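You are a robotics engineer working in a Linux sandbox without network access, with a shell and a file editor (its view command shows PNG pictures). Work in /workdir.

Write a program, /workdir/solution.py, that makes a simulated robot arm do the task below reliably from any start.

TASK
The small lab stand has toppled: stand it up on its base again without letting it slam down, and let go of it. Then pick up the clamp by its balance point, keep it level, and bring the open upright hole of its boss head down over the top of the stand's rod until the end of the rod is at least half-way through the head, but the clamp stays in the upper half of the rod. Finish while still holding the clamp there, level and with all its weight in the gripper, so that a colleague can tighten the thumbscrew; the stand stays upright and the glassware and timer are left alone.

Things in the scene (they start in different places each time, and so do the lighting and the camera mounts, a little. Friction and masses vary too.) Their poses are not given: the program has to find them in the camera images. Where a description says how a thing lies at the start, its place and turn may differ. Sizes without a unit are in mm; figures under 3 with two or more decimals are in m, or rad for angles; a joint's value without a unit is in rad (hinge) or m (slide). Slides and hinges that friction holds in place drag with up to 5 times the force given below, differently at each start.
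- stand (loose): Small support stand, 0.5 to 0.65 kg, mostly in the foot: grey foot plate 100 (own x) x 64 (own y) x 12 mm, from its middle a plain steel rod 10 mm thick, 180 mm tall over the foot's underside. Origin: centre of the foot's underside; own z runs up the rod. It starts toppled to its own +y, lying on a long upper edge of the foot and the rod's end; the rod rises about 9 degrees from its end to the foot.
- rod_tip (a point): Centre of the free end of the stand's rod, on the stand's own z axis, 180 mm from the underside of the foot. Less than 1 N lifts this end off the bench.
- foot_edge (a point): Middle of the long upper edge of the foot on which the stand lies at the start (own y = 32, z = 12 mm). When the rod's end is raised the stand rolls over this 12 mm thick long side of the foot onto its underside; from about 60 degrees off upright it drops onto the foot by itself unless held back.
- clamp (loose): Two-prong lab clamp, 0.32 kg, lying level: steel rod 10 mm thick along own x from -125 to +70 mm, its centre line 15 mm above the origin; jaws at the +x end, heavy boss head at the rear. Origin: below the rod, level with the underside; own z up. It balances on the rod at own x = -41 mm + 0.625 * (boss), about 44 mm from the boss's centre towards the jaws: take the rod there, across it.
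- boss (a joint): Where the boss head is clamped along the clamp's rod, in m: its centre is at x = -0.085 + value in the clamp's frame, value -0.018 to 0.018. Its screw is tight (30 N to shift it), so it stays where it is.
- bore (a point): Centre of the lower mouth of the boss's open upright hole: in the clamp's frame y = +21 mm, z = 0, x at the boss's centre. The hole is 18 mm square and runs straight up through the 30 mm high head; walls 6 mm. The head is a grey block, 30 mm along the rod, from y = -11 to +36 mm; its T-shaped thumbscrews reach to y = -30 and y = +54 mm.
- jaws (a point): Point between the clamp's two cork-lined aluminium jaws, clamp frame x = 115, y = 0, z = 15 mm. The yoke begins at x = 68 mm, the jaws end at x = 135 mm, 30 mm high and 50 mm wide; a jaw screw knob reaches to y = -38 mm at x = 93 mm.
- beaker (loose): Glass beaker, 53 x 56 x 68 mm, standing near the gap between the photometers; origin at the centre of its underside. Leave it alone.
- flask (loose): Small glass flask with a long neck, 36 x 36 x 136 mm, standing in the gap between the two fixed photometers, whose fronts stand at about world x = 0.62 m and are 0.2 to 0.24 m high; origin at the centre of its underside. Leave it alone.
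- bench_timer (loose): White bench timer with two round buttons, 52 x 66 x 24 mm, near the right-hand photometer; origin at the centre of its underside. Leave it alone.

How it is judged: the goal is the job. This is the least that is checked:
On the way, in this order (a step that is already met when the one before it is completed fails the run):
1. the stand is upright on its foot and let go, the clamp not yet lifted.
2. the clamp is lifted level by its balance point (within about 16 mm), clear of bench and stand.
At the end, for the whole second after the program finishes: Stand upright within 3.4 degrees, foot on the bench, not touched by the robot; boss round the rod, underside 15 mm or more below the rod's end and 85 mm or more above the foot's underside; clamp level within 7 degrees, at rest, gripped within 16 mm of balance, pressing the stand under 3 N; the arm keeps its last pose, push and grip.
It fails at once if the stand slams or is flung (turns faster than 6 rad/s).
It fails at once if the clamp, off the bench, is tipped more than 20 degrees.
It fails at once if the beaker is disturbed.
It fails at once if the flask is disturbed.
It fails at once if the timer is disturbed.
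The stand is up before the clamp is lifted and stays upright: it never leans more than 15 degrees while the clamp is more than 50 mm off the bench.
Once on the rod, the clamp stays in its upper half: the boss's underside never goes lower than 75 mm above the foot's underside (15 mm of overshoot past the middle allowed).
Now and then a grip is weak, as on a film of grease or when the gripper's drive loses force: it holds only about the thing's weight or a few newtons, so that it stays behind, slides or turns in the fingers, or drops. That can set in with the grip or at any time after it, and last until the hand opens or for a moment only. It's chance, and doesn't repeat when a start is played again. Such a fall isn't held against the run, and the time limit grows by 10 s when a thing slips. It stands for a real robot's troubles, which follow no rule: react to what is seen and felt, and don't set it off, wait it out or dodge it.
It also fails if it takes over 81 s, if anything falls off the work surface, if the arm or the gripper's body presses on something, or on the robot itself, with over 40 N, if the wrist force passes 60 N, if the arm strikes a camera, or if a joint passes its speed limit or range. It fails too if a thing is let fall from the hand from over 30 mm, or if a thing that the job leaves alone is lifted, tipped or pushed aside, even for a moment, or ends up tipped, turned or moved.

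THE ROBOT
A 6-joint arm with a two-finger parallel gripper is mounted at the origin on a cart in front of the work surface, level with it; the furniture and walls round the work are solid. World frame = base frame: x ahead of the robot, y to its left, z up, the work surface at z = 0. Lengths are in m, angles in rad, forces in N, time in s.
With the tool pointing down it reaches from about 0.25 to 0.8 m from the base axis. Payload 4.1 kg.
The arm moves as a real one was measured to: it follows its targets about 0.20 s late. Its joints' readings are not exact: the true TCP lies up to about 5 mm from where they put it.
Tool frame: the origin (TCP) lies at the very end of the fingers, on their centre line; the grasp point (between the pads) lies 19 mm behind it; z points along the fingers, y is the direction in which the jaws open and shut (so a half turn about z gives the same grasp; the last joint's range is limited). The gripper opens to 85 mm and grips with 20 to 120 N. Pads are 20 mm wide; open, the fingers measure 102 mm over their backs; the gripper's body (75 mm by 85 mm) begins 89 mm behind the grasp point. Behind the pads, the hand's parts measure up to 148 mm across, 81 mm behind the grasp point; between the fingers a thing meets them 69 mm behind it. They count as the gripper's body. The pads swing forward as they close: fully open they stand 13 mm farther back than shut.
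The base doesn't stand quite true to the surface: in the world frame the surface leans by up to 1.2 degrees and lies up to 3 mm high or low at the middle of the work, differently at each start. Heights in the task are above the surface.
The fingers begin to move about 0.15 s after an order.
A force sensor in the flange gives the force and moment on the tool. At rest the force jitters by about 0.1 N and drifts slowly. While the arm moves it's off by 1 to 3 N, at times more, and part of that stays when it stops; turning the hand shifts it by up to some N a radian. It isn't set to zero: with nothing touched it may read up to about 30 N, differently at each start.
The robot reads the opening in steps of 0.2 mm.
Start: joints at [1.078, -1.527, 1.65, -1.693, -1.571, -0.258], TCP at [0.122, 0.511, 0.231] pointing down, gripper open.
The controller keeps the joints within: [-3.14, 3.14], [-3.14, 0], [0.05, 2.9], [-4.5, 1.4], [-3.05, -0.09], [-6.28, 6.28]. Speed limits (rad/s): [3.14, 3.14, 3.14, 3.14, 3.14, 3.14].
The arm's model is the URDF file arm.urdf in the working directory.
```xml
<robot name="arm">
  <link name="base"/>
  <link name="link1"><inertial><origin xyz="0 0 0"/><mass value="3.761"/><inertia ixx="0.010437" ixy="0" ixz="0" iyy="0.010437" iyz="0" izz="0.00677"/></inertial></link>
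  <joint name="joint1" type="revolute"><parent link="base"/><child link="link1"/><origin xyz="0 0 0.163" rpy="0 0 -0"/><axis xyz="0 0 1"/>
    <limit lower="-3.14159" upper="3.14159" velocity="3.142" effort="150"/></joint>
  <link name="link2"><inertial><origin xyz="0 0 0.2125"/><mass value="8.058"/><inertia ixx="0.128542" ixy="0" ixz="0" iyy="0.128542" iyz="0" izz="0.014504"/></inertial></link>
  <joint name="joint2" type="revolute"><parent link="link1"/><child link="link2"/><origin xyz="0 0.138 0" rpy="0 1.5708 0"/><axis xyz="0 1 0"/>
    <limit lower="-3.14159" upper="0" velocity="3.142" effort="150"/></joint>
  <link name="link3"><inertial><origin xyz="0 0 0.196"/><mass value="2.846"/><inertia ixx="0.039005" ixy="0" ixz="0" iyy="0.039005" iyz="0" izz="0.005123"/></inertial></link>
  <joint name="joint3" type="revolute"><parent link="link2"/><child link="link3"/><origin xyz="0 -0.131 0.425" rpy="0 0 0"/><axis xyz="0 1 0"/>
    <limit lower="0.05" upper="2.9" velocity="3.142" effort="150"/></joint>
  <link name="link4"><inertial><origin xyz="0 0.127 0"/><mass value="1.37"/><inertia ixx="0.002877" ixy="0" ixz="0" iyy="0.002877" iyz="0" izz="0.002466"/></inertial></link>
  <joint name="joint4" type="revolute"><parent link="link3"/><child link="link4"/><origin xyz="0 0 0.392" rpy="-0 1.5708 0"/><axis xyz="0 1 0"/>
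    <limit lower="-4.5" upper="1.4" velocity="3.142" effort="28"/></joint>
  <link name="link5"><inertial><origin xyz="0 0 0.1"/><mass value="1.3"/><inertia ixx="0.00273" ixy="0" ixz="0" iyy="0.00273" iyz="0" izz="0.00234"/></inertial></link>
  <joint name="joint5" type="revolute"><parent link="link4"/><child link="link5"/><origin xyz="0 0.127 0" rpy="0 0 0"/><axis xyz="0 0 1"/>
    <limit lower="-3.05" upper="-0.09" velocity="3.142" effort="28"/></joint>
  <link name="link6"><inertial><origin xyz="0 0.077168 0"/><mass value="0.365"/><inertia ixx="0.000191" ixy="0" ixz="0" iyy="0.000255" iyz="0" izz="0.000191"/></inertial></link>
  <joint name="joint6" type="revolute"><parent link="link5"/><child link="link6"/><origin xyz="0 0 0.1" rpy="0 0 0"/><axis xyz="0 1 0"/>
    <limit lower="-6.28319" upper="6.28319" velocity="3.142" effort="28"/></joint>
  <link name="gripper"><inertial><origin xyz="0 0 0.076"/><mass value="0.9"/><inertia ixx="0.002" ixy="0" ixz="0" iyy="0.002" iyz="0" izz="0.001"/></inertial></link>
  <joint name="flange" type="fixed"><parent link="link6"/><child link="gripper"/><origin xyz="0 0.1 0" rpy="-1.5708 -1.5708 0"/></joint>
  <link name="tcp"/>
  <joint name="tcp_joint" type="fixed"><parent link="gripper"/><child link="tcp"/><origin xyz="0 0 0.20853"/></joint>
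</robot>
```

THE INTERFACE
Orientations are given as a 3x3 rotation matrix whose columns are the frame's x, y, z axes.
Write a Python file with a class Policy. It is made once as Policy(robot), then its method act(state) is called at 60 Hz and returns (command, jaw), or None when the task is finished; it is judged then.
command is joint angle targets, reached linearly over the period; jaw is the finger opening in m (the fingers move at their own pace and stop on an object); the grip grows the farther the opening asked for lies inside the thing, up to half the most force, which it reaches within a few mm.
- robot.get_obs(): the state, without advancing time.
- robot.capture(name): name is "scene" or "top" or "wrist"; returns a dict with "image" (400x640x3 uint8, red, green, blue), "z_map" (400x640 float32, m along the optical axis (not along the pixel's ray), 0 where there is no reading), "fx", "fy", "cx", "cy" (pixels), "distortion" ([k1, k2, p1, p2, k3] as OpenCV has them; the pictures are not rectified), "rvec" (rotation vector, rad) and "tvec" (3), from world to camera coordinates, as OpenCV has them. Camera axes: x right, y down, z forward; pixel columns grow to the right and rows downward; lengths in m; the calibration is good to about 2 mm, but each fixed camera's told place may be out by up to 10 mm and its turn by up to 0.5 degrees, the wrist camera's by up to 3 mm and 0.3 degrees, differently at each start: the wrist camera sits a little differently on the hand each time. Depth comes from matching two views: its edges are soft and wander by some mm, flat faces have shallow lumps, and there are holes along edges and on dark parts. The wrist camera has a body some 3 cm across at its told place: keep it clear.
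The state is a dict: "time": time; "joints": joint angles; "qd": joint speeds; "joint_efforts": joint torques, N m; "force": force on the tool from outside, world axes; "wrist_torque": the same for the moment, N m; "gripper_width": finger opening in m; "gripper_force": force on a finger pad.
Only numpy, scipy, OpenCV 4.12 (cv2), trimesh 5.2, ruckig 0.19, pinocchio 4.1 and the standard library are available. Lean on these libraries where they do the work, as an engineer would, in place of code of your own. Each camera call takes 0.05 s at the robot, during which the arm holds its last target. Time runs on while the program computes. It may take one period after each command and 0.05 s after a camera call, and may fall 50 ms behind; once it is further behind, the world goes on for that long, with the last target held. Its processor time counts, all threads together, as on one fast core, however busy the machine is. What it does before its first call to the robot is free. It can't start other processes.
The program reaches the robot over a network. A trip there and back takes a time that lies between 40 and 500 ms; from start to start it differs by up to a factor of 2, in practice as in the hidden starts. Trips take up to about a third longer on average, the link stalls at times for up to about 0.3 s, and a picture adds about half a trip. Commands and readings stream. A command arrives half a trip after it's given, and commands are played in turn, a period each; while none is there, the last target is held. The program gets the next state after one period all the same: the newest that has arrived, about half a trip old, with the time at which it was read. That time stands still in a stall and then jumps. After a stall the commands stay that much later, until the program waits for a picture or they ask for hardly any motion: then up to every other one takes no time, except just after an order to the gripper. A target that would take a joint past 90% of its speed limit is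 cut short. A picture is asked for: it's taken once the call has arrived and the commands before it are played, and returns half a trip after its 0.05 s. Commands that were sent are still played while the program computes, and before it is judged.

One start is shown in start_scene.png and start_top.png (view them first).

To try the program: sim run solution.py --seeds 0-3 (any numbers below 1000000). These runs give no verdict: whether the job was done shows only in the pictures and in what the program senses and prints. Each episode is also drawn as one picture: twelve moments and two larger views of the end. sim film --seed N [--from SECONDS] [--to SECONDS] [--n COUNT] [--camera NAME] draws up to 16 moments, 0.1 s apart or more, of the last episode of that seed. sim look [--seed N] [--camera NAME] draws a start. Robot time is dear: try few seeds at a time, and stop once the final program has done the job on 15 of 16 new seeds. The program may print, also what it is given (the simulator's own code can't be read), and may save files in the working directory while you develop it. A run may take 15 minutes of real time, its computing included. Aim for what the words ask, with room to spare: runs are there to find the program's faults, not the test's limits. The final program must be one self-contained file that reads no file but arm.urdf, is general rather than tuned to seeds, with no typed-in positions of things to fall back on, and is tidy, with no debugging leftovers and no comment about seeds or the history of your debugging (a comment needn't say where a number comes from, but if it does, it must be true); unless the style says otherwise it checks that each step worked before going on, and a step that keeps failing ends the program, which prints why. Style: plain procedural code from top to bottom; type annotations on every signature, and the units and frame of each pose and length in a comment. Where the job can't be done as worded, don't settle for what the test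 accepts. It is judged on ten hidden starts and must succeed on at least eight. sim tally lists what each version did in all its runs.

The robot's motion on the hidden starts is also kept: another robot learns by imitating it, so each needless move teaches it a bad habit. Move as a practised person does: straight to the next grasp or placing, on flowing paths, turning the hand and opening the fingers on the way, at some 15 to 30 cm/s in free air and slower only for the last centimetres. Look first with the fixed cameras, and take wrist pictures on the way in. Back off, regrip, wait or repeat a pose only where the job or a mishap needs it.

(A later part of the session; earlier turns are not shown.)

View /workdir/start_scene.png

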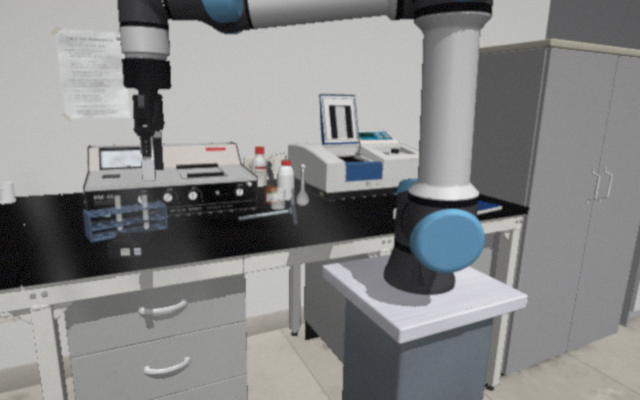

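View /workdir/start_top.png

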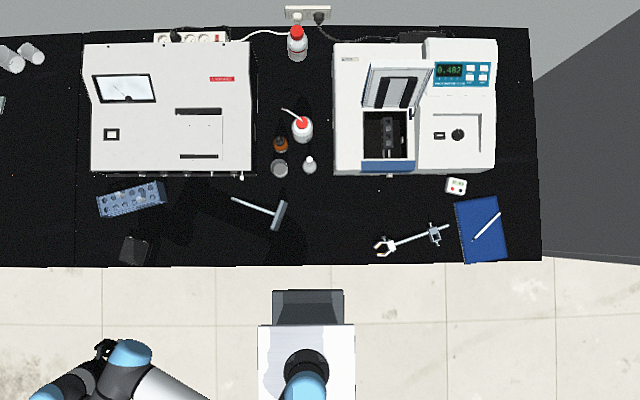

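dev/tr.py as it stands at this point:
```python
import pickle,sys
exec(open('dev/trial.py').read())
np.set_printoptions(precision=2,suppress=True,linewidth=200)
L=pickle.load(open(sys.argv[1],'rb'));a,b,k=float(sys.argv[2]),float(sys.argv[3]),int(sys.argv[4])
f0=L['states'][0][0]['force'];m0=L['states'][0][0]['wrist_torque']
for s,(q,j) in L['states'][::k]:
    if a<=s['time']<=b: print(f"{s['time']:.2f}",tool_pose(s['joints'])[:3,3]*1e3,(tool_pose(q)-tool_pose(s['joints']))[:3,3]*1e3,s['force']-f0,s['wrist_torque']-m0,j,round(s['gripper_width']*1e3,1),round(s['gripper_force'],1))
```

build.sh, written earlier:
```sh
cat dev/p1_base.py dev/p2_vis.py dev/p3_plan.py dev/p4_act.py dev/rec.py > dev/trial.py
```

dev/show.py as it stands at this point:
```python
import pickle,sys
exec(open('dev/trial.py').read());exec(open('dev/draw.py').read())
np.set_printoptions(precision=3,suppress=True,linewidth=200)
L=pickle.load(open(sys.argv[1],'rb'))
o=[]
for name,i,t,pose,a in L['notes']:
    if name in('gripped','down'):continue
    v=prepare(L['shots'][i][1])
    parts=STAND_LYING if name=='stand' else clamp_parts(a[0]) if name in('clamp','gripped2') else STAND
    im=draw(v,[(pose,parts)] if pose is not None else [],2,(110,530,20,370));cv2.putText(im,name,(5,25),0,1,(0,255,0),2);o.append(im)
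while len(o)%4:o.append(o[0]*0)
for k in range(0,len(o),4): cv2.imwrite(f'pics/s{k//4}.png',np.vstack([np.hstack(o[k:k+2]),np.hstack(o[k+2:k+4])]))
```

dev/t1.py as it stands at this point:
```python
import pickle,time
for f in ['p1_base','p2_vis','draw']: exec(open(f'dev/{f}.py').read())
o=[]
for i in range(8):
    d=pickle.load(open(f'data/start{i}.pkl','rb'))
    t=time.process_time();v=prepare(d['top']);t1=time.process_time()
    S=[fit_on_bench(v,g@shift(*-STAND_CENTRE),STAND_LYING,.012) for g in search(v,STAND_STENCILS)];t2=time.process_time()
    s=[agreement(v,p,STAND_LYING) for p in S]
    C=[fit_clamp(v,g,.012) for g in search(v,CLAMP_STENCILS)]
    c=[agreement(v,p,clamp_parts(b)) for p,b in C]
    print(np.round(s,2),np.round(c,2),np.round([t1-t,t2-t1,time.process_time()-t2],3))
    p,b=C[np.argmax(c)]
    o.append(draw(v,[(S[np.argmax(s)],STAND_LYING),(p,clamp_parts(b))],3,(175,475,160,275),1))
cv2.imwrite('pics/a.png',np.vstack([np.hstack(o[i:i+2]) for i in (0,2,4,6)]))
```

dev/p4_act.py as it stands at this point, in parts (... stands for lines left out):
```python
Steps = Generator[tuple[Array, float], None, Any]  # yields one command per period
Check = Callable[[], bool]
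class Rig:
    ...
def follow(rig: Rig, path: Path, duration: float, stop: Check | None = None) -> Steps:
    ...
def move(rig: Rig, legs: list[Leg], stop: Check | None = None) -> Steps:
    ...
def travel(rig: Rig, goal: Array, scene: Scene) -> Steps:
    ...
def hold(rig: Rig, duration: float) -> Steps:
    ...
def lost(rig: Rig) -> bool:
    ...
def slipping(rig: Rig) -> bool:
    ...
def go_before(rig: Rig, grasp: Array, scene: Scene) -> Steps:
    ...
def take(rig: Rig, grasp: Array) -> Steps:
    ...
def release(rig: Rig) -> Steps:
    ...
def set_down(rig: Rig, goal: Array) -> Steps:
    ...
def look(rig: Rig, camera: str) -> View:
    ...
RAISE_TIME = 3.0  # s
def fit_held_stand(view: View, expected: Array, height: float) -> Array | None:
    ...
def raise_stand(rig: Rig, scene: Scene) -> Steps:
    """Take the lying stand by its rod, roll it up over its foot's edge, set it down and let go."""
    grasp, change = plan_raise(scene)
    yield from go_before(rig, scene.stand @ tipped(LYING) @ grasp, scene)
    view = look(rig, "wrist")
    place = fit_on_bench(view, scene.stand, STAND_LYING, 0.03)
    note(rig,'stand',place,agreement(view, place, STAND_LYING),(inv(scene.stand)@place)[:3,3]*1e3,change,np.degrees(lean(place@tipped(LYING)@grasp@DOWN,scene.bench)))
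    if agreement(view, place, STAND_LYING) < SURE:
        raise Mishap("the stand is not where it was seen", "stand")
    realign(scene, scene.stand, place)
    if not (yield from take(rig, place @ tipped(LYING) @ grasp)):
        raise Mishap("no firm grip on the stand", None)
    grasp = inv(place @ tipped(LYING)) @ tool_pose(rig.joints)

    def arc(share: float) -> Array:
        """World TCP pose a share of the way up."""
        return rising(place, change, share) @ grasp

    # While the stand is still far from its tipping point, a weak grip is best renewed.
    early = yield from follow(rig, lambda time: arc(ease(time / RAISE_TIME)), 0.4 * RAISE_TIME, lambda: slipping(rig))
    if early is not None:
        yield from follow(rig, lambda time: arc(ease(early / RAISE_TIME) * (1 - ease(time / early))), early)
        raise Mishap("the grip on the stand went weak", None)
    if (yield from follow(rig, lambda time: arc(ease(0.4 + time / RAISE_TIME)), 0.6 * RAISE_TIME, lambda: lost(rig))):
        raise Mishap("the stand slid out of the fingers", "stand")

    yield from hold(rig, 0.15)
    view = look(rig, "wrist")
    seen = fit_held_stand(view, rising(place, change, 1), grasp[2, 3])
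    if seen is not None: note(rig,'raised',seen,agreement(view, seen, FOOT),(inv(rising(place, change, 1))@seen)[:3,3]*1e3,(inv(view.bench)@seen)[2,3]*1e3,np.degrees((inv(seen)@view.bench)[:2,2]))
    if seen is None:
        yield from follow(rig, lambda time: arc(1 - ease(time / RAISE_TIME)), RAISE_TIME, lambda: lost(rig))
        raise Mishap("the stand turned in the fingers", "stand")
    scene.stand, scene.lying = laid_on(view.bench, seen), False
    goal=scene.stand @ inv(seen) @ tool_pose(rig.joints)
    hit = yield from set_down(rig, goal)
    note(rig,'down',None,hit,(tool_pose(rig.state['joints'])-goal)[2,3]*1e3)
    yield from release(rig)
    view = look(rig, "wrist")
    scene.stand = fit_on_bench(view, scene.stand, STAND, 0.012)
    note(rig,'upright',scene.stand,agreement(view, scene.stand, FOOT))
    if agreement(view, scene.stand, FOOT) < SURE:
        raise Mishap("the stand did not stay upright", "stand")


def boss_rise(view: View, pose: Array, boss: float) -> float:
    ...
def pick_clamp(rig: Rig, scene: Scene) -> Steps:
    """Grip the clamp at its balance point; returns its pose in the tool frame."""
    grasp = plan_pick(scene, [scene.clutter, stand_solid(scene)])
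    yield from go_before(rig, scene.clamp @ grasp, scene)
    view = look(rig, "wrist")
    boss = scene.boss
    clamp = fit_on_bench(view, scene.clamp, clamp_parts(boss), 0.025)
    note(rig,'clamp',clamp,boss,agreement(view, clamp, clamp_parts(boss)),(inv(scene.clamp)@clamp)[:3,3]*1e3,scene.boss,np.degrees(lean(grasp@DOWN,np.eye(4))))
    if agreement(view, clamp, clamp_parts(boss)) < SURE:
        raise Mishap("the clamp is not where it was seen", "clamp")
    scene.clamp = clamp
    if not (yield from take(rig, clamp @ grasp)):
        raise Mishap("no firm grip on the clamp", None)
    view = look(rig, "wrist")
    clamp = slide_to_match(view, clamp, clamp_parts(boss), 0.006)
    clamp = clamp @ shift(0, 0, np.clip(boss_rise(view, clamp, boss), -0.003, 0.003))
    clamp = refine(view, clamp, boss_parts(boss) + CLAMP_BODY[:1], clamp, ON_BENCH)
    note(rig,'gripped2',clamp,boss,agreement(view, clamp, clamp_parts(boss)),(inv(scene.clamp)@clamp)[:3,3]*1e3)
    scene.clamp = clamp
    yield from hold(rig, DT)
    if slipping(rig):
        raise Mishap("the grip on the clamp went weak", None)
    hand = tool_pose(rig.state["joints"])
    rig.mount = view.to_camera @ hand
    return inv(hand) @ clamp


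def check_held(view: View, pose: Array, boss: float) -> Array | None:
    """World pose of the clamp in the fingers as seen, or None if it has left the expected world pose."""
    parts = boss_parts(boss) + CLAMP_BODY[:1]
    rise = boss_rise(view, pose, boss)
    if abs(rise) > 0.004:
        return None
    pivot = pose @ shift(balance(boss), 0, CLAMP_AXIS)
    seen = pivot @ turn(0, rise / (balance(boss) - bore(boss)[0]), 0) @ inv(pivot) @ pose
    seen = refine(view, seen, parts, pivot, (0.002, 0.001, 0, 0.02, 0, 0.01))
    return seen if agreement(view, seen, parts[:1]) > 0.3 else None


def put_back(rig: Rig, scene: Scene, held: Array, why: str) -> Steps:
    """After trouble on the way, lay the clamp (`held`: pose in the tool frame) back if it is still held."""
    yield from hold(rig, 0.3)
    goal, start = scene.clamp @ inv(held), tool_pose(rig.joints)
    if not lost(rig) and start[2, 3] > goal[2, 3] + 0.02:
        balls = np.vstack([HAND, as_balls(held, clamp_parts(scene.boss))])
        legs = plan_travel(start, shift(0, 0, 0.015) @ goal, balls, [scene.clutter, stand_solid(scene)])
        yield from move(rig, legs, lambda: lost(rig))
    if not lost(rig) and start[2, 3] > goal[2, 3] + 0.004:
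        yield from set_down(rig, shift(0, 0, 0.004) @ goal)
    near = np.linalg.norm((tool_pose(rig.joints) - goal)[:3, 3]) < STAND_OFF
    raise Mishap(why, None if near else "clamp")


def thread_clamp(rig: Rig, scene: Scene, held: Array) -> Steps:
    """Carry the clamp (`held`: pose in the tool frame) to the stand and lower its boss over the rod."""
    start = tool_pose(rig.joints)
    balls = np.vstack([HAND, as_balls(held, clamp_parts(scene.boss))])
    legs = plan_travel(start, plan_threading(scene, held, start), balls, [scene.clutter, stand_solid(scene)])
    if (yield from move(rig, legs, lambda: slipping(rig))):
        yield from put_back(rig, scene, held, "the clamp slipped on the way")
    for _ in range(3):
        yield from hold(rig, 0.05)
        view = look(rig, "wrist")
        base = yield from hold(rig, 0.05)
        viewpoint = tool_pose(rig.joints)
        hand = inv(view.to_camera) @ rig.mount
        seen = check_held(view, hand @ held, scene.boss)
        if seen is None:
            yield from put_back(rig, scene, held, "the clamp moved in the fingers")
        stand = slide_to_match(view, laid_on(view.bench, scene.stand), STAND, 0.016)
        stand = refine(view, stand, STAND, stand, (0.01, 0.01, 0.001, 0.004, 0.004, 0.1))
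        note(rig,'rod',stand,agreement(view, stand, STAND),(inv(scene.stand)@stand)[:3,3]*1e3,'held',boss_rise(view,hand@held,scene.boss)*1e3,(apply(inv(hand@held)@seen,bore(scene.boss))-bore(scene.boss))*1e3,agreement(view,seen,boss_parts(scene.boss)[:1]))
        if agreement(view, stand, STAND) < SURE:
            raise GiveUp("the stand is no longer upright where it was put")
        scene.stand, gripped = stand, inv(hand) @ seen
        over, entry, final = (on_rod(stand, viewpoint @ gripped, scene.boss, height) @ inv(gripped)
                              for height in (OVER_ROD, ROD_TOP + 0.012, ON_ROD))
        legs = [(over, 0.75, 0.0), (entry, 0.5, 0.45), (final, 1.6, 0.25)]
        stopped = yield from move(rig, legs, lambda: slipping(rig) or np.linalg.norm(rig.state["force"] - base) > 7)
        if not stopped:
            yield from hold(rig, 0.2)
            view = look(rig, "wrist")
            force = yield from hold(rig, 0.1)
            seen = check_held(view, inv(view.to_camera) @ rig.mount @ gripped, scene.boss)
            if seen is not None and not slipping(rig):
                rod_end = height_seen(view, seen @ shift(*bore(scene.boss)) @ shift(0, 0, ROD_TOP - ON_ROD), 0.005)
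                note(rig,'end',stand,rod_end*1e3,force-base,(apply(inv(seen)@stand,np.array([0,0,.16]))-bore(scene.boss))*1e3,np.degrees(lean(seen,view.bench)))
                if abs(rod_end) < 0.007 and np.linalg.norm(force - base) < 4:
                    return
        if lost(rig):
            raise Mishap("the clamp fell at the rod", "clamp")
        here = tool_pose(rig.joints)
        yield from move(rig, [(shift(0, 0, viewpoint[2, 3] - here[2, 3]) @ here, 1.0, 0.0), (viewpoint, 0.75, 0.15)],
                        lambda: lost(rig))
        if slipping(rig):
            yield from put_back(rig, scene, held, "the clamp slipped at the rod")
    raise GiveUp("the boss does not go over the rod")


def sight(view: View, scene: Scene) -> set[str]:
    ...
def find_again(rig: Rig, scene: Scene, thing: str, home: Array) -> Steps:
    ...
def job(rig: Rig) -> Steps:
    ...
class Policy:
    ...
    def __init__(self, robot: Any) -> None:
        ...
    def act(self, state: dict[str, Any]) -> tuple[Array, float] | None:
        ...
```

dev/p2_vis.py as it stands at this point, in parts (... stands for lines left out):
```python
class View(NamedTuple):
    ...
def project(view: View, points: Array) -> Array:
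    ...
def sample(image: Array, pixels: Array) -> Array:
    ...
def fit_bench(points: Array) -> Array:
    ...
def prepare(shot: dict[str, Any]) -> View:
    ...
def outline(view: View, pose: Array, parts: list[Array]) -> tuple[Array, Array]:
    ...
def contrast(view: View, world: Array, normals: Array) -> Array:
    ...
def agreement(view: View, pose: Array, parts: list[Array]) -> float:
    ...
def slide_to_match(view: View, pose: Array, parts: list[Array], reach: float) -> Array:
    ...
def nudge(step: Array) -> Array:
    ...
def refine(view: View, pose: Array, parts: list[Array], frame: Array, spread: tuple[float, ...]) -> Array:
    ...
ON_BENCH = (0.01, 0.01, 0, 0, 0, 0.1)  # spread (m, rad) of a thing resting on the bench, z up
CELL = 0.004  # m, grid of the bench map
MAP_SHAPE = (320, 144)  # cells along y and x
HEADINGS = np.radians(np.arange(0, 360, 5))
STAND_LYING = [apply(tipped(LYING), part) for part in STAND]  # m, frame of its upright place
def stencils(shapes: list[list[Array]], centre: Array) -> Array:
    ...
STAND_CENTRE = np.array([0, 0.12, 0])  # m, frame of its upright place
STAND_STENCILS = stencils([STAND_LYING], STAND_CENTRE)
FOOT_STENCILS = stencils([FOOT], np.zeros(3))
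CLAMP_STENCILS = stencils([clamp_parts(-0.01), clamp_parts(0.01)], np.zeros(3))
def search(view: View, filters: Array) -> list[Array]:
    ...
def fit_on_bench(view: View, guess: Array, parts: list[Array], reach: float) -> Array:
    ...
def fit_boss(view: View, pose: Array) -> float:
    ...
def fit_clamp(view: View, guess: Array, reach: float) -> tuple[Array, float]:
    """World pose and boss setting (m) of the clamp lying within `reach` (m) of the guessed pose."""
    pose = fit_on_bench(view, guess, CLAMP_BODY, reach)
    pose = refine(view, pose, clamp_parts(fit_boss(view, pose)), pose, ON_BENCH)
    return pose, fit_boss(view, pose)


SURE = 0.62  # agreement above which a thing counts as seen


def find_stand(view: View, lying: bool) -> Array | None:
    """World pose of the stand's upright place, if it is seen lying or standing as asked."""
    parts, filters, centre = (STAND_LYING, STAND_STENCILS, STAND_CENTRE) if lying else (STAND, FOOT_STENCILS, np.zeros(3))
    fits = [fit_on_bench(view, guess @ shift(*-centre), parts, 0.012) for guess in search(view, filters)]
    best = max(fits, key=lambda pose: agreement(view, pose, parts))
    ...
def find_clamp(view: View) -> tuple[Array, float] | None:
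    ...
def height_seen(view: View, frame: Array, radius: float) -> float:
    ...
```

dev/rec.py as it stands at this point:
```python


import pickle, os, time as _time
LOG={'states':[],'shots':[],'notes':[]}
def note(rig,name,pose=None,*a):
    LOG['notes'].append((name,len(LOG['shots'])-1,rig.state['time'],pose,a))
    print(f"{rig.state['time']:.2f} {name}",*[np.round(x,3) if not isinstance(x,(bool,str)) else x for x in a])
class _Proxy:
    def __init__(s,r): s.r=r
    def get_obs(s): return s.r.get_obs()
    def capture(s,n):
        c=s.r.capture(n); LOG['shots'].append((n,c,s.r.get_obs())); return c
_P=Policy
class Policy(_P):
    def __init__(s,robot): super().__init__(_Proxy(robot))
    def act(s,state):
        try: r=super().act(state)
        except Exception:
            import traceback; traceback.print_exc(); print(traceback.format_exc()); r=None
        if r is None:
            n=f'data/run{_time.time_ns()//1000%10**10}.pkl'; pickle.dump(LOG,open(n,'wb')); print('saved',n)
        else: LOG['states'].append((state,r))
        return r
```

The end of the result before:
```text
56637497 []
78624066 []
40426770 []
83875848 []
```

```bash
cd /workdir; ls pics; python - <<'E'
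import cv2,glob,pickle,numpy as np
for n in ['56637497','78624066','40426770','83875848']:
    im=pickle.load(open(f'data/start{n}.pkl','rb'))['top']['image'][...,::-1].astype(float)
    r=sorted((round(np.abs(cv2.resize(cv2.imread(f),(640,400))-im).mean(),1),f) for f in glob.glob('pics/look_1??_*.png')+glob.glob('pics/look_top_1*.png'));print(n,r[:2])
E
```

```text
a.png
b.png
c.png
film_10_0.png
film_10_1.png
film_13_0.png
film_13_1.png
film_13_2.png
film_19_1.png
film_19_3.png
film_19_4.png
film_19_5.png
film_19_6.png
film_19_7.png
look_1.png
look_10.png
look_11.png
look_12.png
look_13.png
look_14.png
look_2.png
look_3.png
look_4.png
look_5.png
look_6.png
look_7.png
look_8.png
look_9.png
s0.png
s1.png
s2.png
56637497 []
78624066 []
40426770 []
83875848 []
```

```bash
cd /workdir; python - <<'E'
import cv2,glob,pickle,numpy as np
S=[100,101,102,103,108,109,110,116,117,118,119,120,121]
for n in ['56637497','78624066','40426770','83875848']:
    im=pickle.load(open(f'data/start{n}.pkl','rb'))['top']['image'][...,::-1].astype(float)
    print(n,sorted((float(round(np.abs(cv2.resize(cv2.imread(f'pics/look_{i+2}.png'),(640,400))-im).mean(),1)),s) for i,s in enumerate(S))[:2])
E
```

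```text
56637497 [(3.2, 108), (22.6, 117)]
78624066 [(3.2, 118), (15.3, 101)]
40426770 [(2.6, 100), (16.9, 116)]
83875848 [(3.1, 120), (22.1, 119)]
```

```bash
cd /workdir; rm pics/look*; sim run dev/trial.py --seeds 100,108,118,120
```

```text
seed 100: ran (23.03 s, 0.47 s of it while the program computed)
  peaks (forces smoothed over 0.04 s; joint_speed as a share of its limit): {'wrist_N': 7.49, 'joint_speed': 0.48}
  printed:
    3.41 stand 0.813 [ 1.678 12.211  3.597] [ 0.     0.    -0.349] 27.567
    8.07 raised 0.856 [-1.037 -0.271 -0.895] 2.144 [-0.006 -0.349]
    9.26 down True -0.467
    9.58 upright 0.849
    13.26 clamp -0.014 0.795 [ 6.956 -5.788 -0.962] -0.014 0.0
    14.74 gripped2 -0.014 0.614 [-0.201  0.265  0.03 ]
    19.09 rod 0.985 [-0.753 -0.034 -3.218] held -0.268 [-0.017 -0.026 -0.248] 0.574
    21.68 end -0.442 [0.085 0.837 0.258] [-0.189 -0.23  20.194] 0.333
    Done: the clamp is held on the upright stand's rod.
    saved data/run9081916149.pkl
seed 108: ran (32.71 s, 0.39 s of it while the program computed)
  peaks (forces smoothed over 0.04 s; joint_speed as a share of its limit): {'wrist_N': 7.69, 'joint_speed': 0.38}
  printed:
    3.75 stand 0.821 [-4.959  6.412 -6.589] [-0.022  0.022  0.   ] 34.738
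    8.40 raised 0.881 [-0.978  0.54  -0.848] 0.681 [-0.11  -0.511]
    9.43 down True -0.519
    9.83 upright 0.885
    12.86 clamp 0.003 0.748 [ 2.888 -3.605  0.328] 0.003 8.021
    14.53 gripped2 0.003 0.56 [-0.306  0.293 -0.044]
    18.18 rod 0.938 [-2.031 -0.998 -5.092] held -0.006 [-0.046 -0.142 -0.13 ] 0.467
    22.66 rod 0.923 [ 0.079 -0.011 -0.151] held 0.008 [-0.052 -0.168 -0.131] 0.455
    27.12 rod 0.929 [-0.012  0.003  0.023] held -0.028 [-0.035 -0.159 -0.155] 0.467
    Stopped: the boss does not go over the rod.
    saved data/run9082757699.pkl
seed 118: ran (22.74 s, 0.34 s of it while the program computed)
  peaks (forces smoothed over 0.04 s; joint_speed as a share of its limit): {'wrist_N': 8.02, 'joint_speed': 0.45}
  printed:
    4.88 stand 0.921 [ 2.334  0.218 -4.813] [-0.022  0.     0.   ] 53.112
    9.53 raised 0.95 [-0.783  0.062 -0.738] 5.217 [-0.531 -0.327]
    10.74 down True 0.012
    11.19 upright 0.95
    15.03 clamp 0.013 0.818 [-1.279  1.576  1.808] 0.013 8.021
    16.46 gripped2 0.013 0.745 [-0.559 -0.609 -0.266]
    18.80 rod 0.999 [-0.63   0.922 -0.754] held -0.054 [ 0.006 -0.111 -0.177] 0.638
    21.39 end -0.99 [ 0.378 -0.405  0.674] [-0.274 -0.099 20.084] 0.308
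    Done: the clamp is held on the upright stand's rod.
    saved data/run9064827113.pkl
seed 120: ran (21.43 s, 0.27 s of it while the program computed)
  peaks (forces smoothed over 0.04 s; joint_speed as a share of its limit): {'wrist_N': 9.43, 'joint_speed': 0.43}
  printed:
    3.14 stand 0.819 [0.979 7.195 6.782] [0. 0. 0.] 23.599
    7.88 raised 0.886 [0.188 4.399 0.437] 6.129 [-0.169  3.336]
    9.05 down True 0.326
    9.37 upright 0.861
    12.44 clamp 0.004 0.795 [ 7.324 -0.852 -3.922] 0.004 21.772
    14.00 gripped2 0.004 0.706 [ 0.125 -0.973  0.32 ]
    17.45 rod 0.993 [-1.819 -2.37  -1.862] held 0.131 [-0.141  0.216  0.208] 0.592
    20.07 end -1.997 [0.181 0.394 0.548] [-0.029 -0.038 19.994] 0.458
    Done: the clamp is held on the upright stand's rod.
    saved data/run9078481953.pkl
seed 100 drawn, picture: /workdir/pics/film_47_100.png
seed 108 drawn, picture: /workdir/pics/film_47_108.png
seed 118 drawn, picture: /workdir/pics/film_47_118.png
seed 120 drawn, picture: /workdir/pics/film_47_120.png
4 run
```

```bash
cd /workdir; cat > dev/t7.py <<'E'
import pickle,sys
exec(open('dev/trial.py').read());exec(open('dev/draw.py').read())
o=[]
for f,i in [('9082757699',-1),('9082757699',-2),('9078481953',-1),('9078481953',-2)]:
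    L=pickle.load(open(f'data/run{f}.pkl','rb'));v=prepare(L['shots'][i][1]);o.append(draw(v,[],2,(110,530,0,330),1))
cv2.imwrite('pics/a.png',np.vstack([np.hstack(o[:2]),np.hstack(o[2:])]))
E
python dev/t7.py; python dev/tr.py data/run9082757699.pkl 19.5 21.5 10;python dev/tr.py data/run9078481953.pkl 4.5 9.4 10
```

View /workdir/pics/a.png

```text
19.60 [546.32 119.98 179.  ] [  0.33   0.14 -13.  ] [ 0.93 -2.07 -2.44] [-0.32  0.16 -0.13] 0.0 4.7 61.8
19.77 [546.42 120.07 170.75] [  0.33   0.16 -13.08] [ 0.08 -2.15 -2.68] [-0.34  0.15 -0.12] 0.0 4.7 61.8
19.93 [546.55 120.16 162.45] [  0.28   0.17 -12.42] [ 0.46 -2.25 -2.81] [-0.33  0.16 -0.15] 0.0 4.7 61.8
20.10 [546.56 120.26 154.39] [ 0.32  0.13 -8.97] [ 1.03 -2.62 -3.36] [-0.33  0.14 -0.13] 0.0 4.7 61.8
20.27 [546.63 120.34 148.11] [ 0.26  0.07 -3.92] [ 0.23 -2.42 -3.5 ] [-0.33  0.18 -0.12] 0.0 4.7 61.8
20.43 [546.64 120.42 144.97] [ 0.26 -0.01 -0.79] [ 0.89 -2.   -3.01] [-0.33  0.16 -0.12] 0.0 4.7 61.8
20.75 [546.69 120.39 143.92] [0.2  0.02 0.26] [ 0.8  -2.06 -2.8 ] [-0.33  0.16 -0.14] 0.0 4.7 61.8
20.92 [546.64 120.4  143.83] [0.25 0.01 2.03] [ 0.76 -2.18 -2.66] [-0.33  0.14 -0.12] 0.0 4.7 61.8
21.08 [546.6  120.4  144.29] [ 0.29  0.01 14.16] [ 0.96 -2.16 -3.24] [-0.33  0.15 -0.14] 0.0 4.7 61.8
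21.26 [546.58 120.42 151.12] [ 0.31 -0.01 26.13] [ 0.46 -1.5  -4.37] [-0.33  0.17 -0.13] 0.0 4.7 61.8
21.43 [546.76 120.4  166.21] [ 0.13  0.01 29.94] [ 0.73 -2.92 -3.94] [-0.31  0.15 -0.12] 0.0 4.7 61.8
4.57 [406.92 312.51   0.91] [ 0.04 -0.18 -0.43] [-0.28 -1.3   0.39] [ 0.74  0.09 -0.1 ] 0.0 13.0 0.0
4.72 [407.1  312.5    0.91] [-0.14 -0.17 -0.43] [-2.72 -0.53  7.35] [ 0.14  0.57 -0.44] 0.0 4.9 61.8
4.90 [407.16 312.48   0.88] [-0.17 -0.19 -0.02] [-2.21 -0.66  6.64] [ 0.19  0.42 -0.35] 0.0 4.9 61.8
5.06 [407.1  312.51   0.84] [-0.02 -0.45  1.86] [-2.32 -0.3   5.72] [ 0.39  0.41 -0.35] 0.0 4.9 61.7
5.23 [406.99 312.44   1.15] [ 0.35 -1.07  5.72] [-0.54 -0.38 -0.  ] [ 1.    0.11 -0.1 ] 0.0 4.9 61.2
5.39 [406.96 312.15   2.85] [ 0.91 -2.39 11.21] [-0.6  -0.08  0.27] [ 1.05  0.19 -0.13] 0.0 4.9 61.2
5.57 [407.18 311.32   7.13] [ 1.71 -4.72 17.89] [ 0.43 -0.52  0.31] [ 0.98  0.09 -0.1 ] 0.0 4.9 61.2
5.73 [407.6  309.43  14.32] [ 2.8  -7.93 23.08] [-0.33 -0.51 -1.11] [ 0.91  0.02 -0.05] 0.0 4.9 61.1
5.90 [408.45 306.    24.55] [  3.88 -11.27  24.67] [ 0.79  0.08 -1.13] [ 0.69 -0.11 -0.04] 0.0 4.9 61.0
6.07 [409.8  300.65  36.15] [  4.56 -13.21  22.71] [ 1.34 -1.54 -1.  ] [-0.06 -0.26 -0.05] 0.0 4.9 60.7
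6.23 [411.48 293.92  47.52] [  5.38 -15.77  20.34] [ 1.6  -2.23 -3.44] [-0.42 -0.27 -0.07] 0.0 4.9 60.5
6.40 [413.52 285.96  57.93] [  6.06 -18.14  16.58] [-0.46 -1.66 -3.8 ] [-0.74 -0.34 -0.07] 0.0 4.9 60.3
6.57 [415.5  276.78  66.26] [  6.98 -20.11  13.03] [-0.31 -1.66 -6.19] [-1.14 -0.39 -0.04] 0.0 4.9 60.0
6.73 [418.07 266.61  72.77] [  7.41 -21.63   9.54] [ 0.16  0.48 -5.33] [-1.58 -0.51 -0.05] 0.0 4.9 60.1
6.90 [420.87 255.68  77.51] [  7.5  -22.07   6.  ] [-0.86 -0.23 -6.01] [-2.01 -0.61 -0.03] 0.0 4.9 60.1
7.06 [423.85 244.77  80.46] [  6.91 -20.7    2.79] [-1.23 -0.94 -6.24] [-2.39 -0.71 -0.04] 0.0 4.9 60.2
7.23 [427.19 233.22  81.97] [  5.25 -15.9    0.4 ] [-0.5  -1.31 -5.27] [-2.72 -0.78 -0.01] 0.0 4.9 60.2
7.39 [429.8  224.45  82.13] [  3.57 -10.92  -0.51] [-0.07 -0.89 -6.52] [-2.93 -0.85 -0.01] 0.0 4.9 60.3
7.57 [431.92 217.51  81.63] [ 1.81 -5.41 -0.35] [-0.16  0.21 -6.25] [-3.07 -0.86  0.01] 0.0 4.9 60.3
7.73 [433.07 213.81  81.19] [ 0.7  -1.88  0.04] [-0.49  0.16 -5.6 ] [-3.13 -0.87 -0.01] 0.0 4.9 60.3
8.05 [433.63 211.96  80.96] [ 0.14 -0.03  0.26] [-0.64  0.04 -5.81] [-3.14 -0.87 -0.01] 0.0 4.9 60.3
8.22 [433.69 211.89  80.96] [-0.38  1.47 -1.39] [-0.4  -0.02 -5.66] [-3.14 -0.85 -0.01] 0.0 4.9 60.3
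8.38 [433.42 212.53  80.15] [-0.82  3.03 -3.15] [-0.19 -0.2  -5.55] [-3.12 -0.87  0.01] 0.0 4.9 60.4
8.55 [432.83 214.35  78.02] [-0.51  2.07 -2.35] [-0.58 -0.13 -5.55] [-3.08 -0.85 -0.01] 0.0 4.9 60.4
8.72 [432.37 215.83  76.26] [-0.05  0.58 -1.09] [-0.34 -0.7  -5.29] [-3.06 -0.84 -0.  ] 0.0 4.9 60.4
8.88 [432.23 216.27  75.34] [ 0.1   0.15 -0.66] [-0.24 -0.06 -5.44] [-3.07 -0.85 -0.  ] 0.0 4.9 60.3
9.05 [432.22 216.4   74.83] [ 0.11  0.01 -0.61] [-0.84 -1.23 -0.24] [-1.7  -0.44  0.19] 0.024 4.9 60.5
9.21 [432.29 216.41  74.71] [ 0.04  0.   -0.49] [-2.13 -3.06  8.08] [0.46 0.27 0.67] 0.024 4.9 60.8
```

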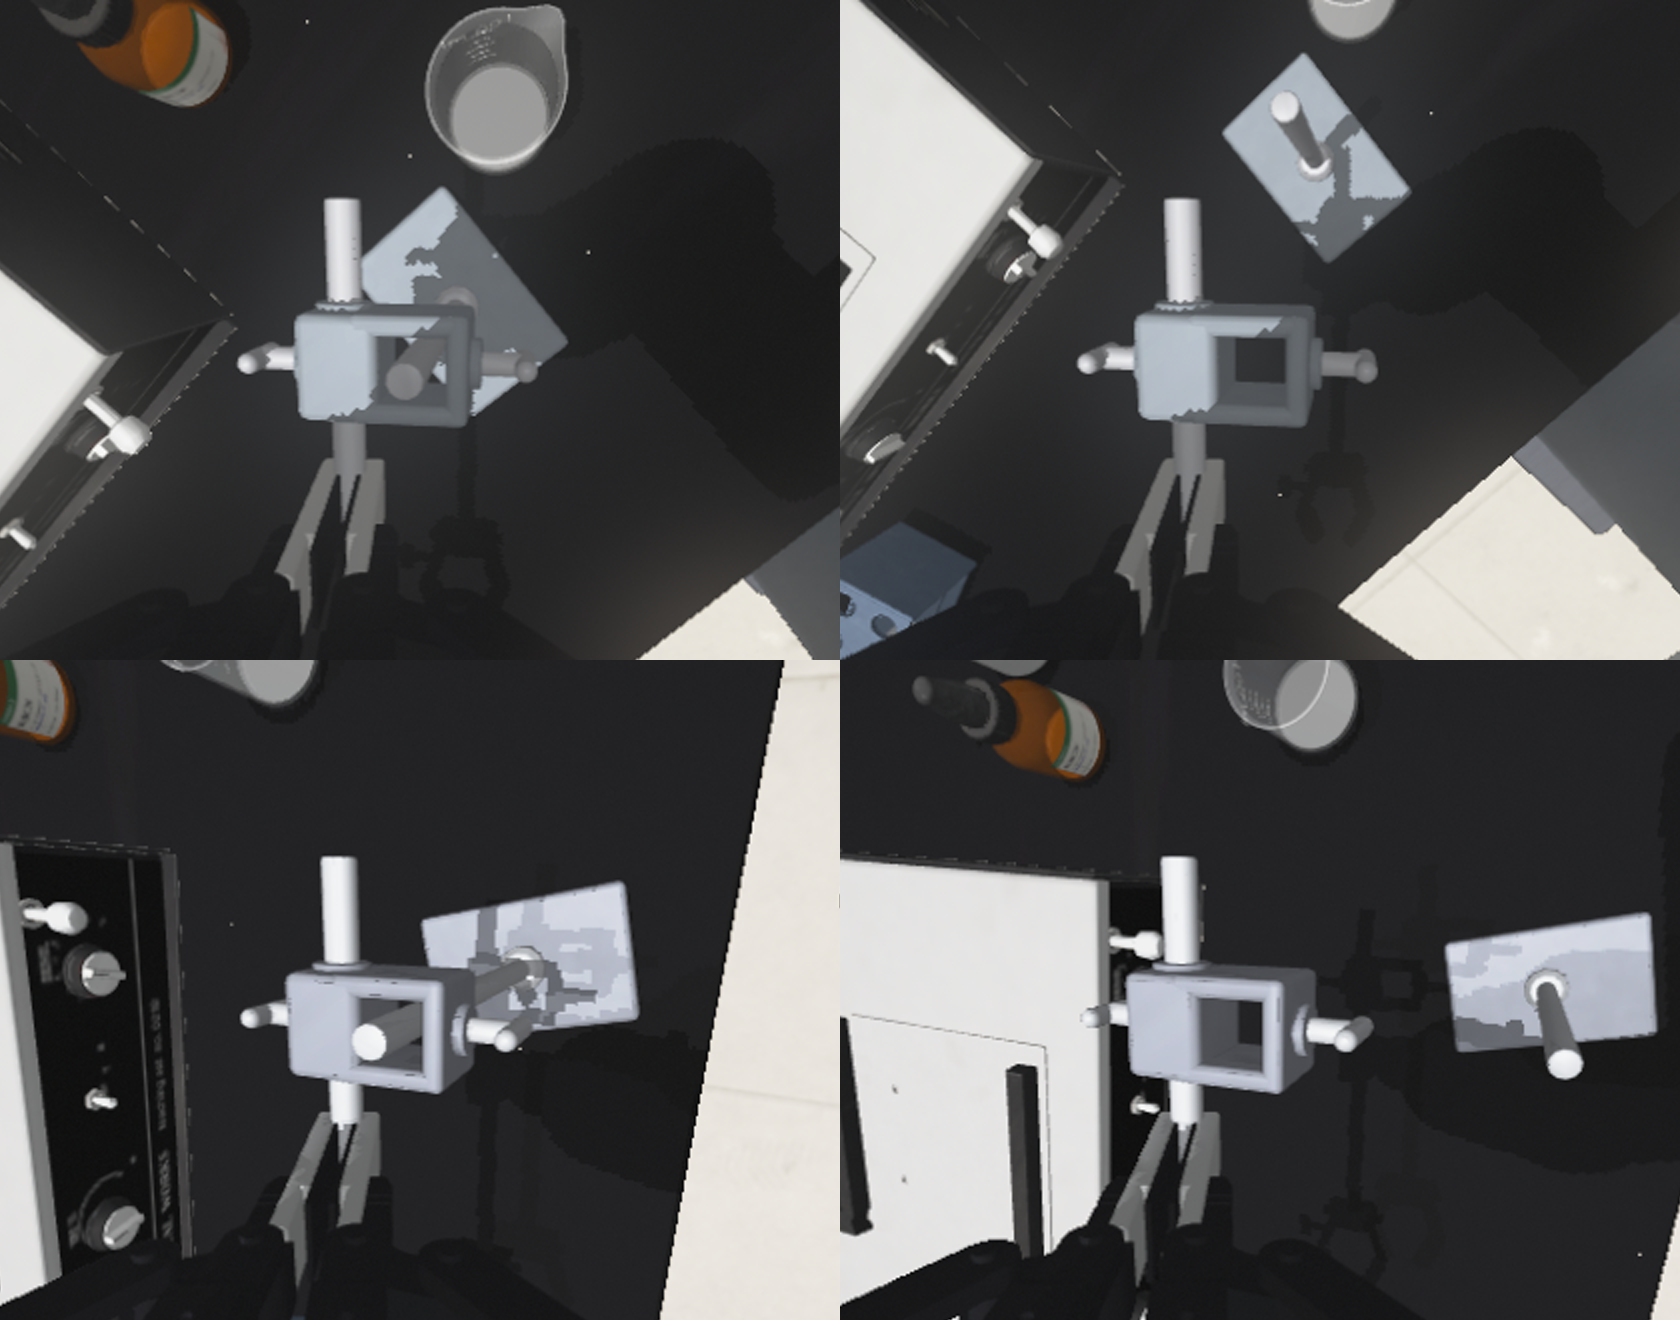

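```bash
cd /workdir; python - <<'E'
exec(open('dev/ed.py').read())
f='dev/p4_act.py'
between(f,'def check_held','def put_back','''def fit_held_clamp(view: View, expected: Array, boss: float) -> Array | None:
    """World pose of the clamp in the fingers; None if it is far from the expected world pose."""
    rise = boss_rise(view, expected, boss)
    if abs(rise) > 0.005:
        return None
    own = shift(-balance(boss), 0, -CLAMP_AXIS)  # clamp frame seen from the gripped point
    pivot = expected @ inv(own) @ turn(0, rise / (balance(boss) - bore(boss)[0]), 0)
    points, normals = outline(view, pivot @ own, boss_parts(boss))
    slips = np.array(list(product(np.arange(-10, 11) * 0.001, np.radians(np.arange(-15, 16, 3)))))  # m, rad
    poses = [pivot @ shift(slide, 0, 0) @ turn(roll, 0, 0) for slide, roll in slips]
    scores = contrast(view, np.array([apply(pose @ own, points) for pose in poses]), normals)
    best = np.argmax(scores - np.abs(slips) @ [5, 0.4])
    if scores[best] < 0.2 or abs(slips[best, 0]) > 0.008 or abs(slips[best, 1]) > np.radians(10):
        return None
    return refine(view, poses[best] @ own, boss_parts(boss) + CLAMP_BODY[:1], poses[best],
                  (0.002, 0.001, 0, 0.01, 0, 0.01))


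def threaded(view: View, clamp: Array, boss: float) -> bool:
    """Whether the clamp is still at the world pose and the end of the rod shows above its hole."""
    rod_end = height_seen(view, clamp @ shift(*bore(boss)) @ shift(0, 0, ROD_TOP - ON_ROD), 0.005)
    return abs(boss_rise(view, clamp, boss)) < 0.004 and abs(rod_end) < 0.007


''')
between(f,"            seen = check_held(view, inv(view","        if lost(rig):\n            raise Mishap(\"the clamp fell","""            clamp = inv(view.to_camera) @ rig.mount @ gripped
            note(rig,'end',stand,boss_rise(view,clamp,scene.boss)*1e3,height_seen(view, clamp @ shift(*bore(scene.boss)) @ shift(0, 0, ROD_TOP - ON_ROD), 0.005)*1e3,force-base,np.degrees(lean(clamp,view.bench)))
            if threaded(view, clamp, scene.boss) and np.linalg.norm(force - base) < 4 and not slipping(rig):
                return
""")
sub(f,[("check_held(","fit_held_clamp("),
("if agreement(view, place, STAND_LYING) < SURE","if agreement(view, place, STAND_LYING) < LIKELY"),
("if agreement(view, clamp, clamp_parts(boss)) < SURE","if agreement(view, clamp, clamp_parts(boss)) < LIKELY"),
("if agreement(view, stand, STAND) < SURE","if agreement(view, stand, STAND) < LIKELY"),
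("agreement(view,seen,boss_parts(scene.boss)[:1]))","np.degrees(pin.log3((inv(hand@held)@seen)[:3,:3])))"),
])
sub('dev/p2_vis.py',[("SURE = 0.62  # agreement above which a thing counts as seen","SURE = 0.62  # agreement above which a thing counts as seen\nLIKELY = 0.48  # likewise, where it is already expected")])
sub('dev/rec.py',[("        try: r=super().act(state)\n","""        on=False
        if INJECT and not LOG.get('over'):
            t=[n[2] for n in LOG['notes'] if n[0]==INJECT[0]]
            on=bool(t) and state['time']>t[0]+INJECT[1]
            if on and s.rig.jaw>0: LOG['over']=True; on=False
            if on and INJECT[2]=='fake': state=dict(state,gripper_force=10.)
        try:
            r=super().act(state)
            if on and r is not None and INJECT[2]!='fake' and state['time']<t[0]+INJECT[1]+INJECT[3]: r=(r[0],INJECT[2])
"""),("LOG={","INJECT=None\nLOG={")])
E
sh dev/build.sh
mk(){ sed "s/^INJECT=None/INJECT=$2/" dev/trial.py > dev/inj$1.py; }
mk A "('gripped2',1.7,'fake')"; mk B "('rod',1.7,'fake')"; mk C "('stand',2.5,'fake')"; mk D "('gripped2',0.42,0.02,0.15)"
sim run dev/injA.py --seeds 108; sim run dev/injB.py --seeds 8; sim run dev/injC.py --seeds 9; sim run dev/injD.py --seeds 10
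```

```text
seed 108: ran (29.02 s, 0.33 s of it while the program computed)
  peaks (forces smoothed over 0.04 s; joint_speed as a share of its limit): {'wrist_N': 7.62, 'joint_speed': 0.38}
  printed:
    3.58 stand 0.82 [-4.944  6.402 -6.606] [-0.022  0.022  0.   ] 34.74
    8.21 raised 0.883 [-1.182  0.277 -0.789] 0.722 [-0.154 -0.498]
    9.24 down True -0.51
    9.69 upright 0.884
    12.83 clamp 0.003 0.74 [ 2.893 -3.605  0.35 ] 0.003 8.021
    14.33 gripped2 0.003 0.563 [-0.319  0.297  0.041]
    Mishap at 19.9 s: the clamp slipped on the way.
    20.26 clamp 0.003 0.649 [0.199 0.098 0.084] 0.003 8.021
    21.36 gripped2 0.003 0.562 [-0.169  0.259 -0.137]
    25.04 rod 0.932 [-2.046 -1.047 -5.073] held -0.116 [ 0.01  -0.056 -0.16 ] [-0.12  -0.156  0.001]
    27.65 end 0.054 -1.016 [-0.073  0.451  0.43 ] 0.1
    Done: the clamp is held on the upright stand's rod.
    saved data/run9227524142.pkl
seed 108 drawn, picture: /workdir/pics/film_48_108.png
1 run
seed 8: ran (40.05 s, 0.55 s of it while the program computed)
  peaks (forces smoothed over 0.04 s; joint_speed as a share of its limit): {'wrist_N': 8.05, 'joint_speed': 0.43}
  printed:
    3.25 stand 0.816 [-2.434  3.545 -8.291] [0. 0. 0.] 31.96
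    8.07 raised 0.942 [-0.675 -0.183 -0.476] 5.013 [-0.191 -0.395]
    9.22 down True -0.147
    9.53 upright 0.937
    13.33 clamp -0.003 0.8 [ 6.931 -1.209  1.034] -0.003 0.0
    14.97 gripped2 -0.003 0.644 [-0.033 -0.215  0.092]
    19.77 rod 0.938 [-1.761  1.13  -0.859] held -0.105 [ 0.031 -0.069 -0.115] [-0.029 -0.133  0.001]
    Mishap at 29.7 s: the clamp slipped at the rod.
    30.16 clamp -0.003 0.758 [-0.021  0.017  0.066] -0.003 0.0
    31.43 gripped2 -0.003 0.644 [ 0.015 -0.088 -0.163]
    36.09 rod 0.937 [ 0.073 -0.145  0.013] held 0.085 [-0.051 -0.042  0.073] [-0.034  0.109  0.024]
    38.69 end -0.026 -0.548 [0.156 0.431 0.545] 0.3
    Done: the clamp is held on the upright stand's rod.
    saved data/run9318751648.pkl
seed 8 drawn, picture: /workdir/pics/film_49_8.png
1 run
seed 9: ran (25.47 s, 1.25 s of it while the program computed)
  peaks (forces smoothed over 0.04 s; joint_speed as a share of its limit): {'wrist_N': 9.36, 'joint_speed': 0.57}
  printed:
    4.29 stand 0.818 [-12.97    9.276  -2.579] [-0.088  0.088 -0.349] 55.612
    Mishap at 7.8 s: the grip on the stand went weak.
    8.16 stand 0.747 [-0.825 -1.044  0.041] [-0.088  0.088 -0.349] 55.577
    12.91 raised 0.825 [-1.867  1.147 -1.274] 6.041 [-0.014 -0.624]
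    14.28 down True -0.707
    14.62 upright 0.827
    17.83 clamp -0.003 0.759 [-1.305  1.74   1.331] -0.003 0.0
    19.41 gripped2 -0.003 0.598 [-0.199  2.067 -0.669]
    21.51 rod 0.997 [-0.948  2.588  1.066] held -0.155 [ 0.103 -0.153 -0.162] [-0.022 -0.196 -0.025]
    24.12 end 0.053 -2.258 [ 0.11  -0.551  0.599] 0.229
    Done: the clamp is held on the upright stand's rod.
    saved data/run9397178445.pkl
seed 9 drawn, picture: /workdir/pics/film_50_9.png
1 run
seed 10: ran (25.75 s, 0.47 s of it while the program computed)
  peaks (forces smoothed over 0.04 s; joint_speed as a share of its limit): {'wrist_N': 8.65, 'joint_speed': 0.53}
  printed:
    3.60 stand 0.976 [-0.976 -7.196 -2.054] [0. 0. 0.] 48.552
    8.30 raised 0.957 [ 0.76   8.797 -0.224] 4.197 [-0.128  3.078]
    9.51 down True 0.204
    9.82 upright 0.947
    13.39 clamp 0.014 0.8 [ 8.608 -3.883  3.626] 0.014 0.0
    14.94 gripped2 0.014 0.68 [-0.434 -1.062  0.139]
    Mishap at 15.9 s: the clamp slipped on the way.
    16.25 clamp 0.014 0.787 [ 1.849 -1.339 -0.052] 0.014 0.0
    17.68 gripped2 0.014 0.676 [-0.305 -0.952 -0.11 ]
    21.79 rod 0.998 [-0.516 -1.105 -2.872] held 0.032 [-0.055 -0.082  0.057] [0.068 0.048 0.08 ]
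    24.39 end -0.035 -1.045 [0.102 0.323 0.582] 0.227
    Done: the clamp is held on the upright stand's rod.
    saved data/run9471195966.pkl
seed 10 drawn, picture: /workdir/pics/film_51_10.png
1 run
```

View /workdir/pics/film_50_9.png

```bash
cd /workdir; cat > dev/t8.py <<'E'
import pickle,sys
exec(open('dev/trial.py').read());exec(open('dev/draw.py').read())
L=pickle.load(open('data/run9397178445.pkl','rb'));v=prepare(L['shots'][0][1]);s=survey(v);ob=all_obstacles(s);ob=[ob[0],ob[2]]
print(s.stand[:2,3],s.stand[:2,1]);g,ch=plan_raise(s)
corners = box(-0.06, 0.06, -0.042, 0.042, 0, 0)[::2]
for c in [(0,0,0),(0,.044,0),(-.044,.044,0),(0,0,-.7),ch]:
    P=[rising(s.stand,np.array(c),k) for k in (1,.8,.65,.5,.3)]
    print(c,s.free.query(apply(P[0],corners)[:,:2])[0].round(3),gaps(P,as_balls(np.eye(4),STAND),ob).round(3),[round(float(arm_gap(p@g,ob)),3) for p in P],arm_gap(P[0]@g@shift(0,0,-.04),[]))
cv2.imwrite('pics/a.png',draw(v,[],3,(175,500,140,285),1))
E
python dev/t8.py
```

View /workdir/pics/a.png

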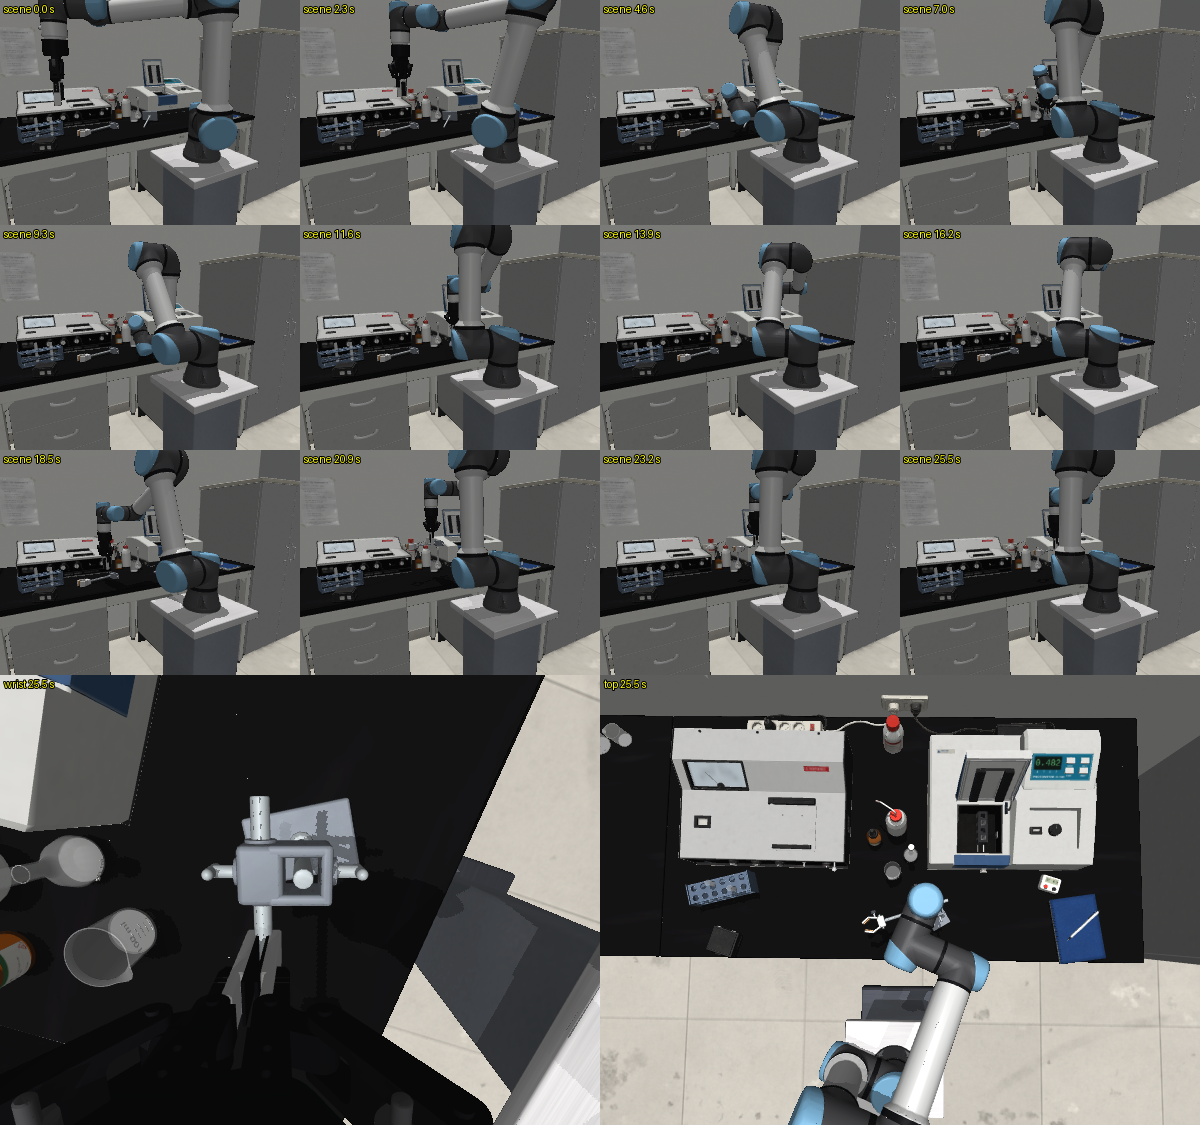

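```text
[ 0.63967789 -0.11011022] [-0.75478533  0.65596542]
(0, 0, 0) [0.003 0.001 0.005 0.003] [-0.001 -0.002 -0.002 -0.002 -0.   ] [-0.044, -0.02, 0.006, 0.035, 0.035] -0.011413071040170482
(0, 0.044, 0) [0.002 0.003 0.004 0.002] [-0.001 -0.001 -0.     0.001  0.   ] [-0.045, -0.004, 0.03, 0.035, 0.035] 0.013370094283376282
(-0.044, 0.044, 0) [0.002 0.004 0.003 0.001] [ 0.003  0.005 -0.     0.001  0.002] [-0.041, 0.012, 0.035, 0.035, 0.035] 0.019970410505280638
(0, 0, -0.7) [0.007 0.002 0.049 0.008] [-0.001 -0.002 -0.002 -0.001  0.   ] [-0.034, -0.026, -0.001, 0.035, 0.035] 0.035
[-0.088       0.088      -0.34906585] [0.006 0.002 0.002 0.003] [0.035 0.035 0.035 0.014 0.003] [0.025, 0.035, 0.035, 0.035, 0.035] 0.035
```

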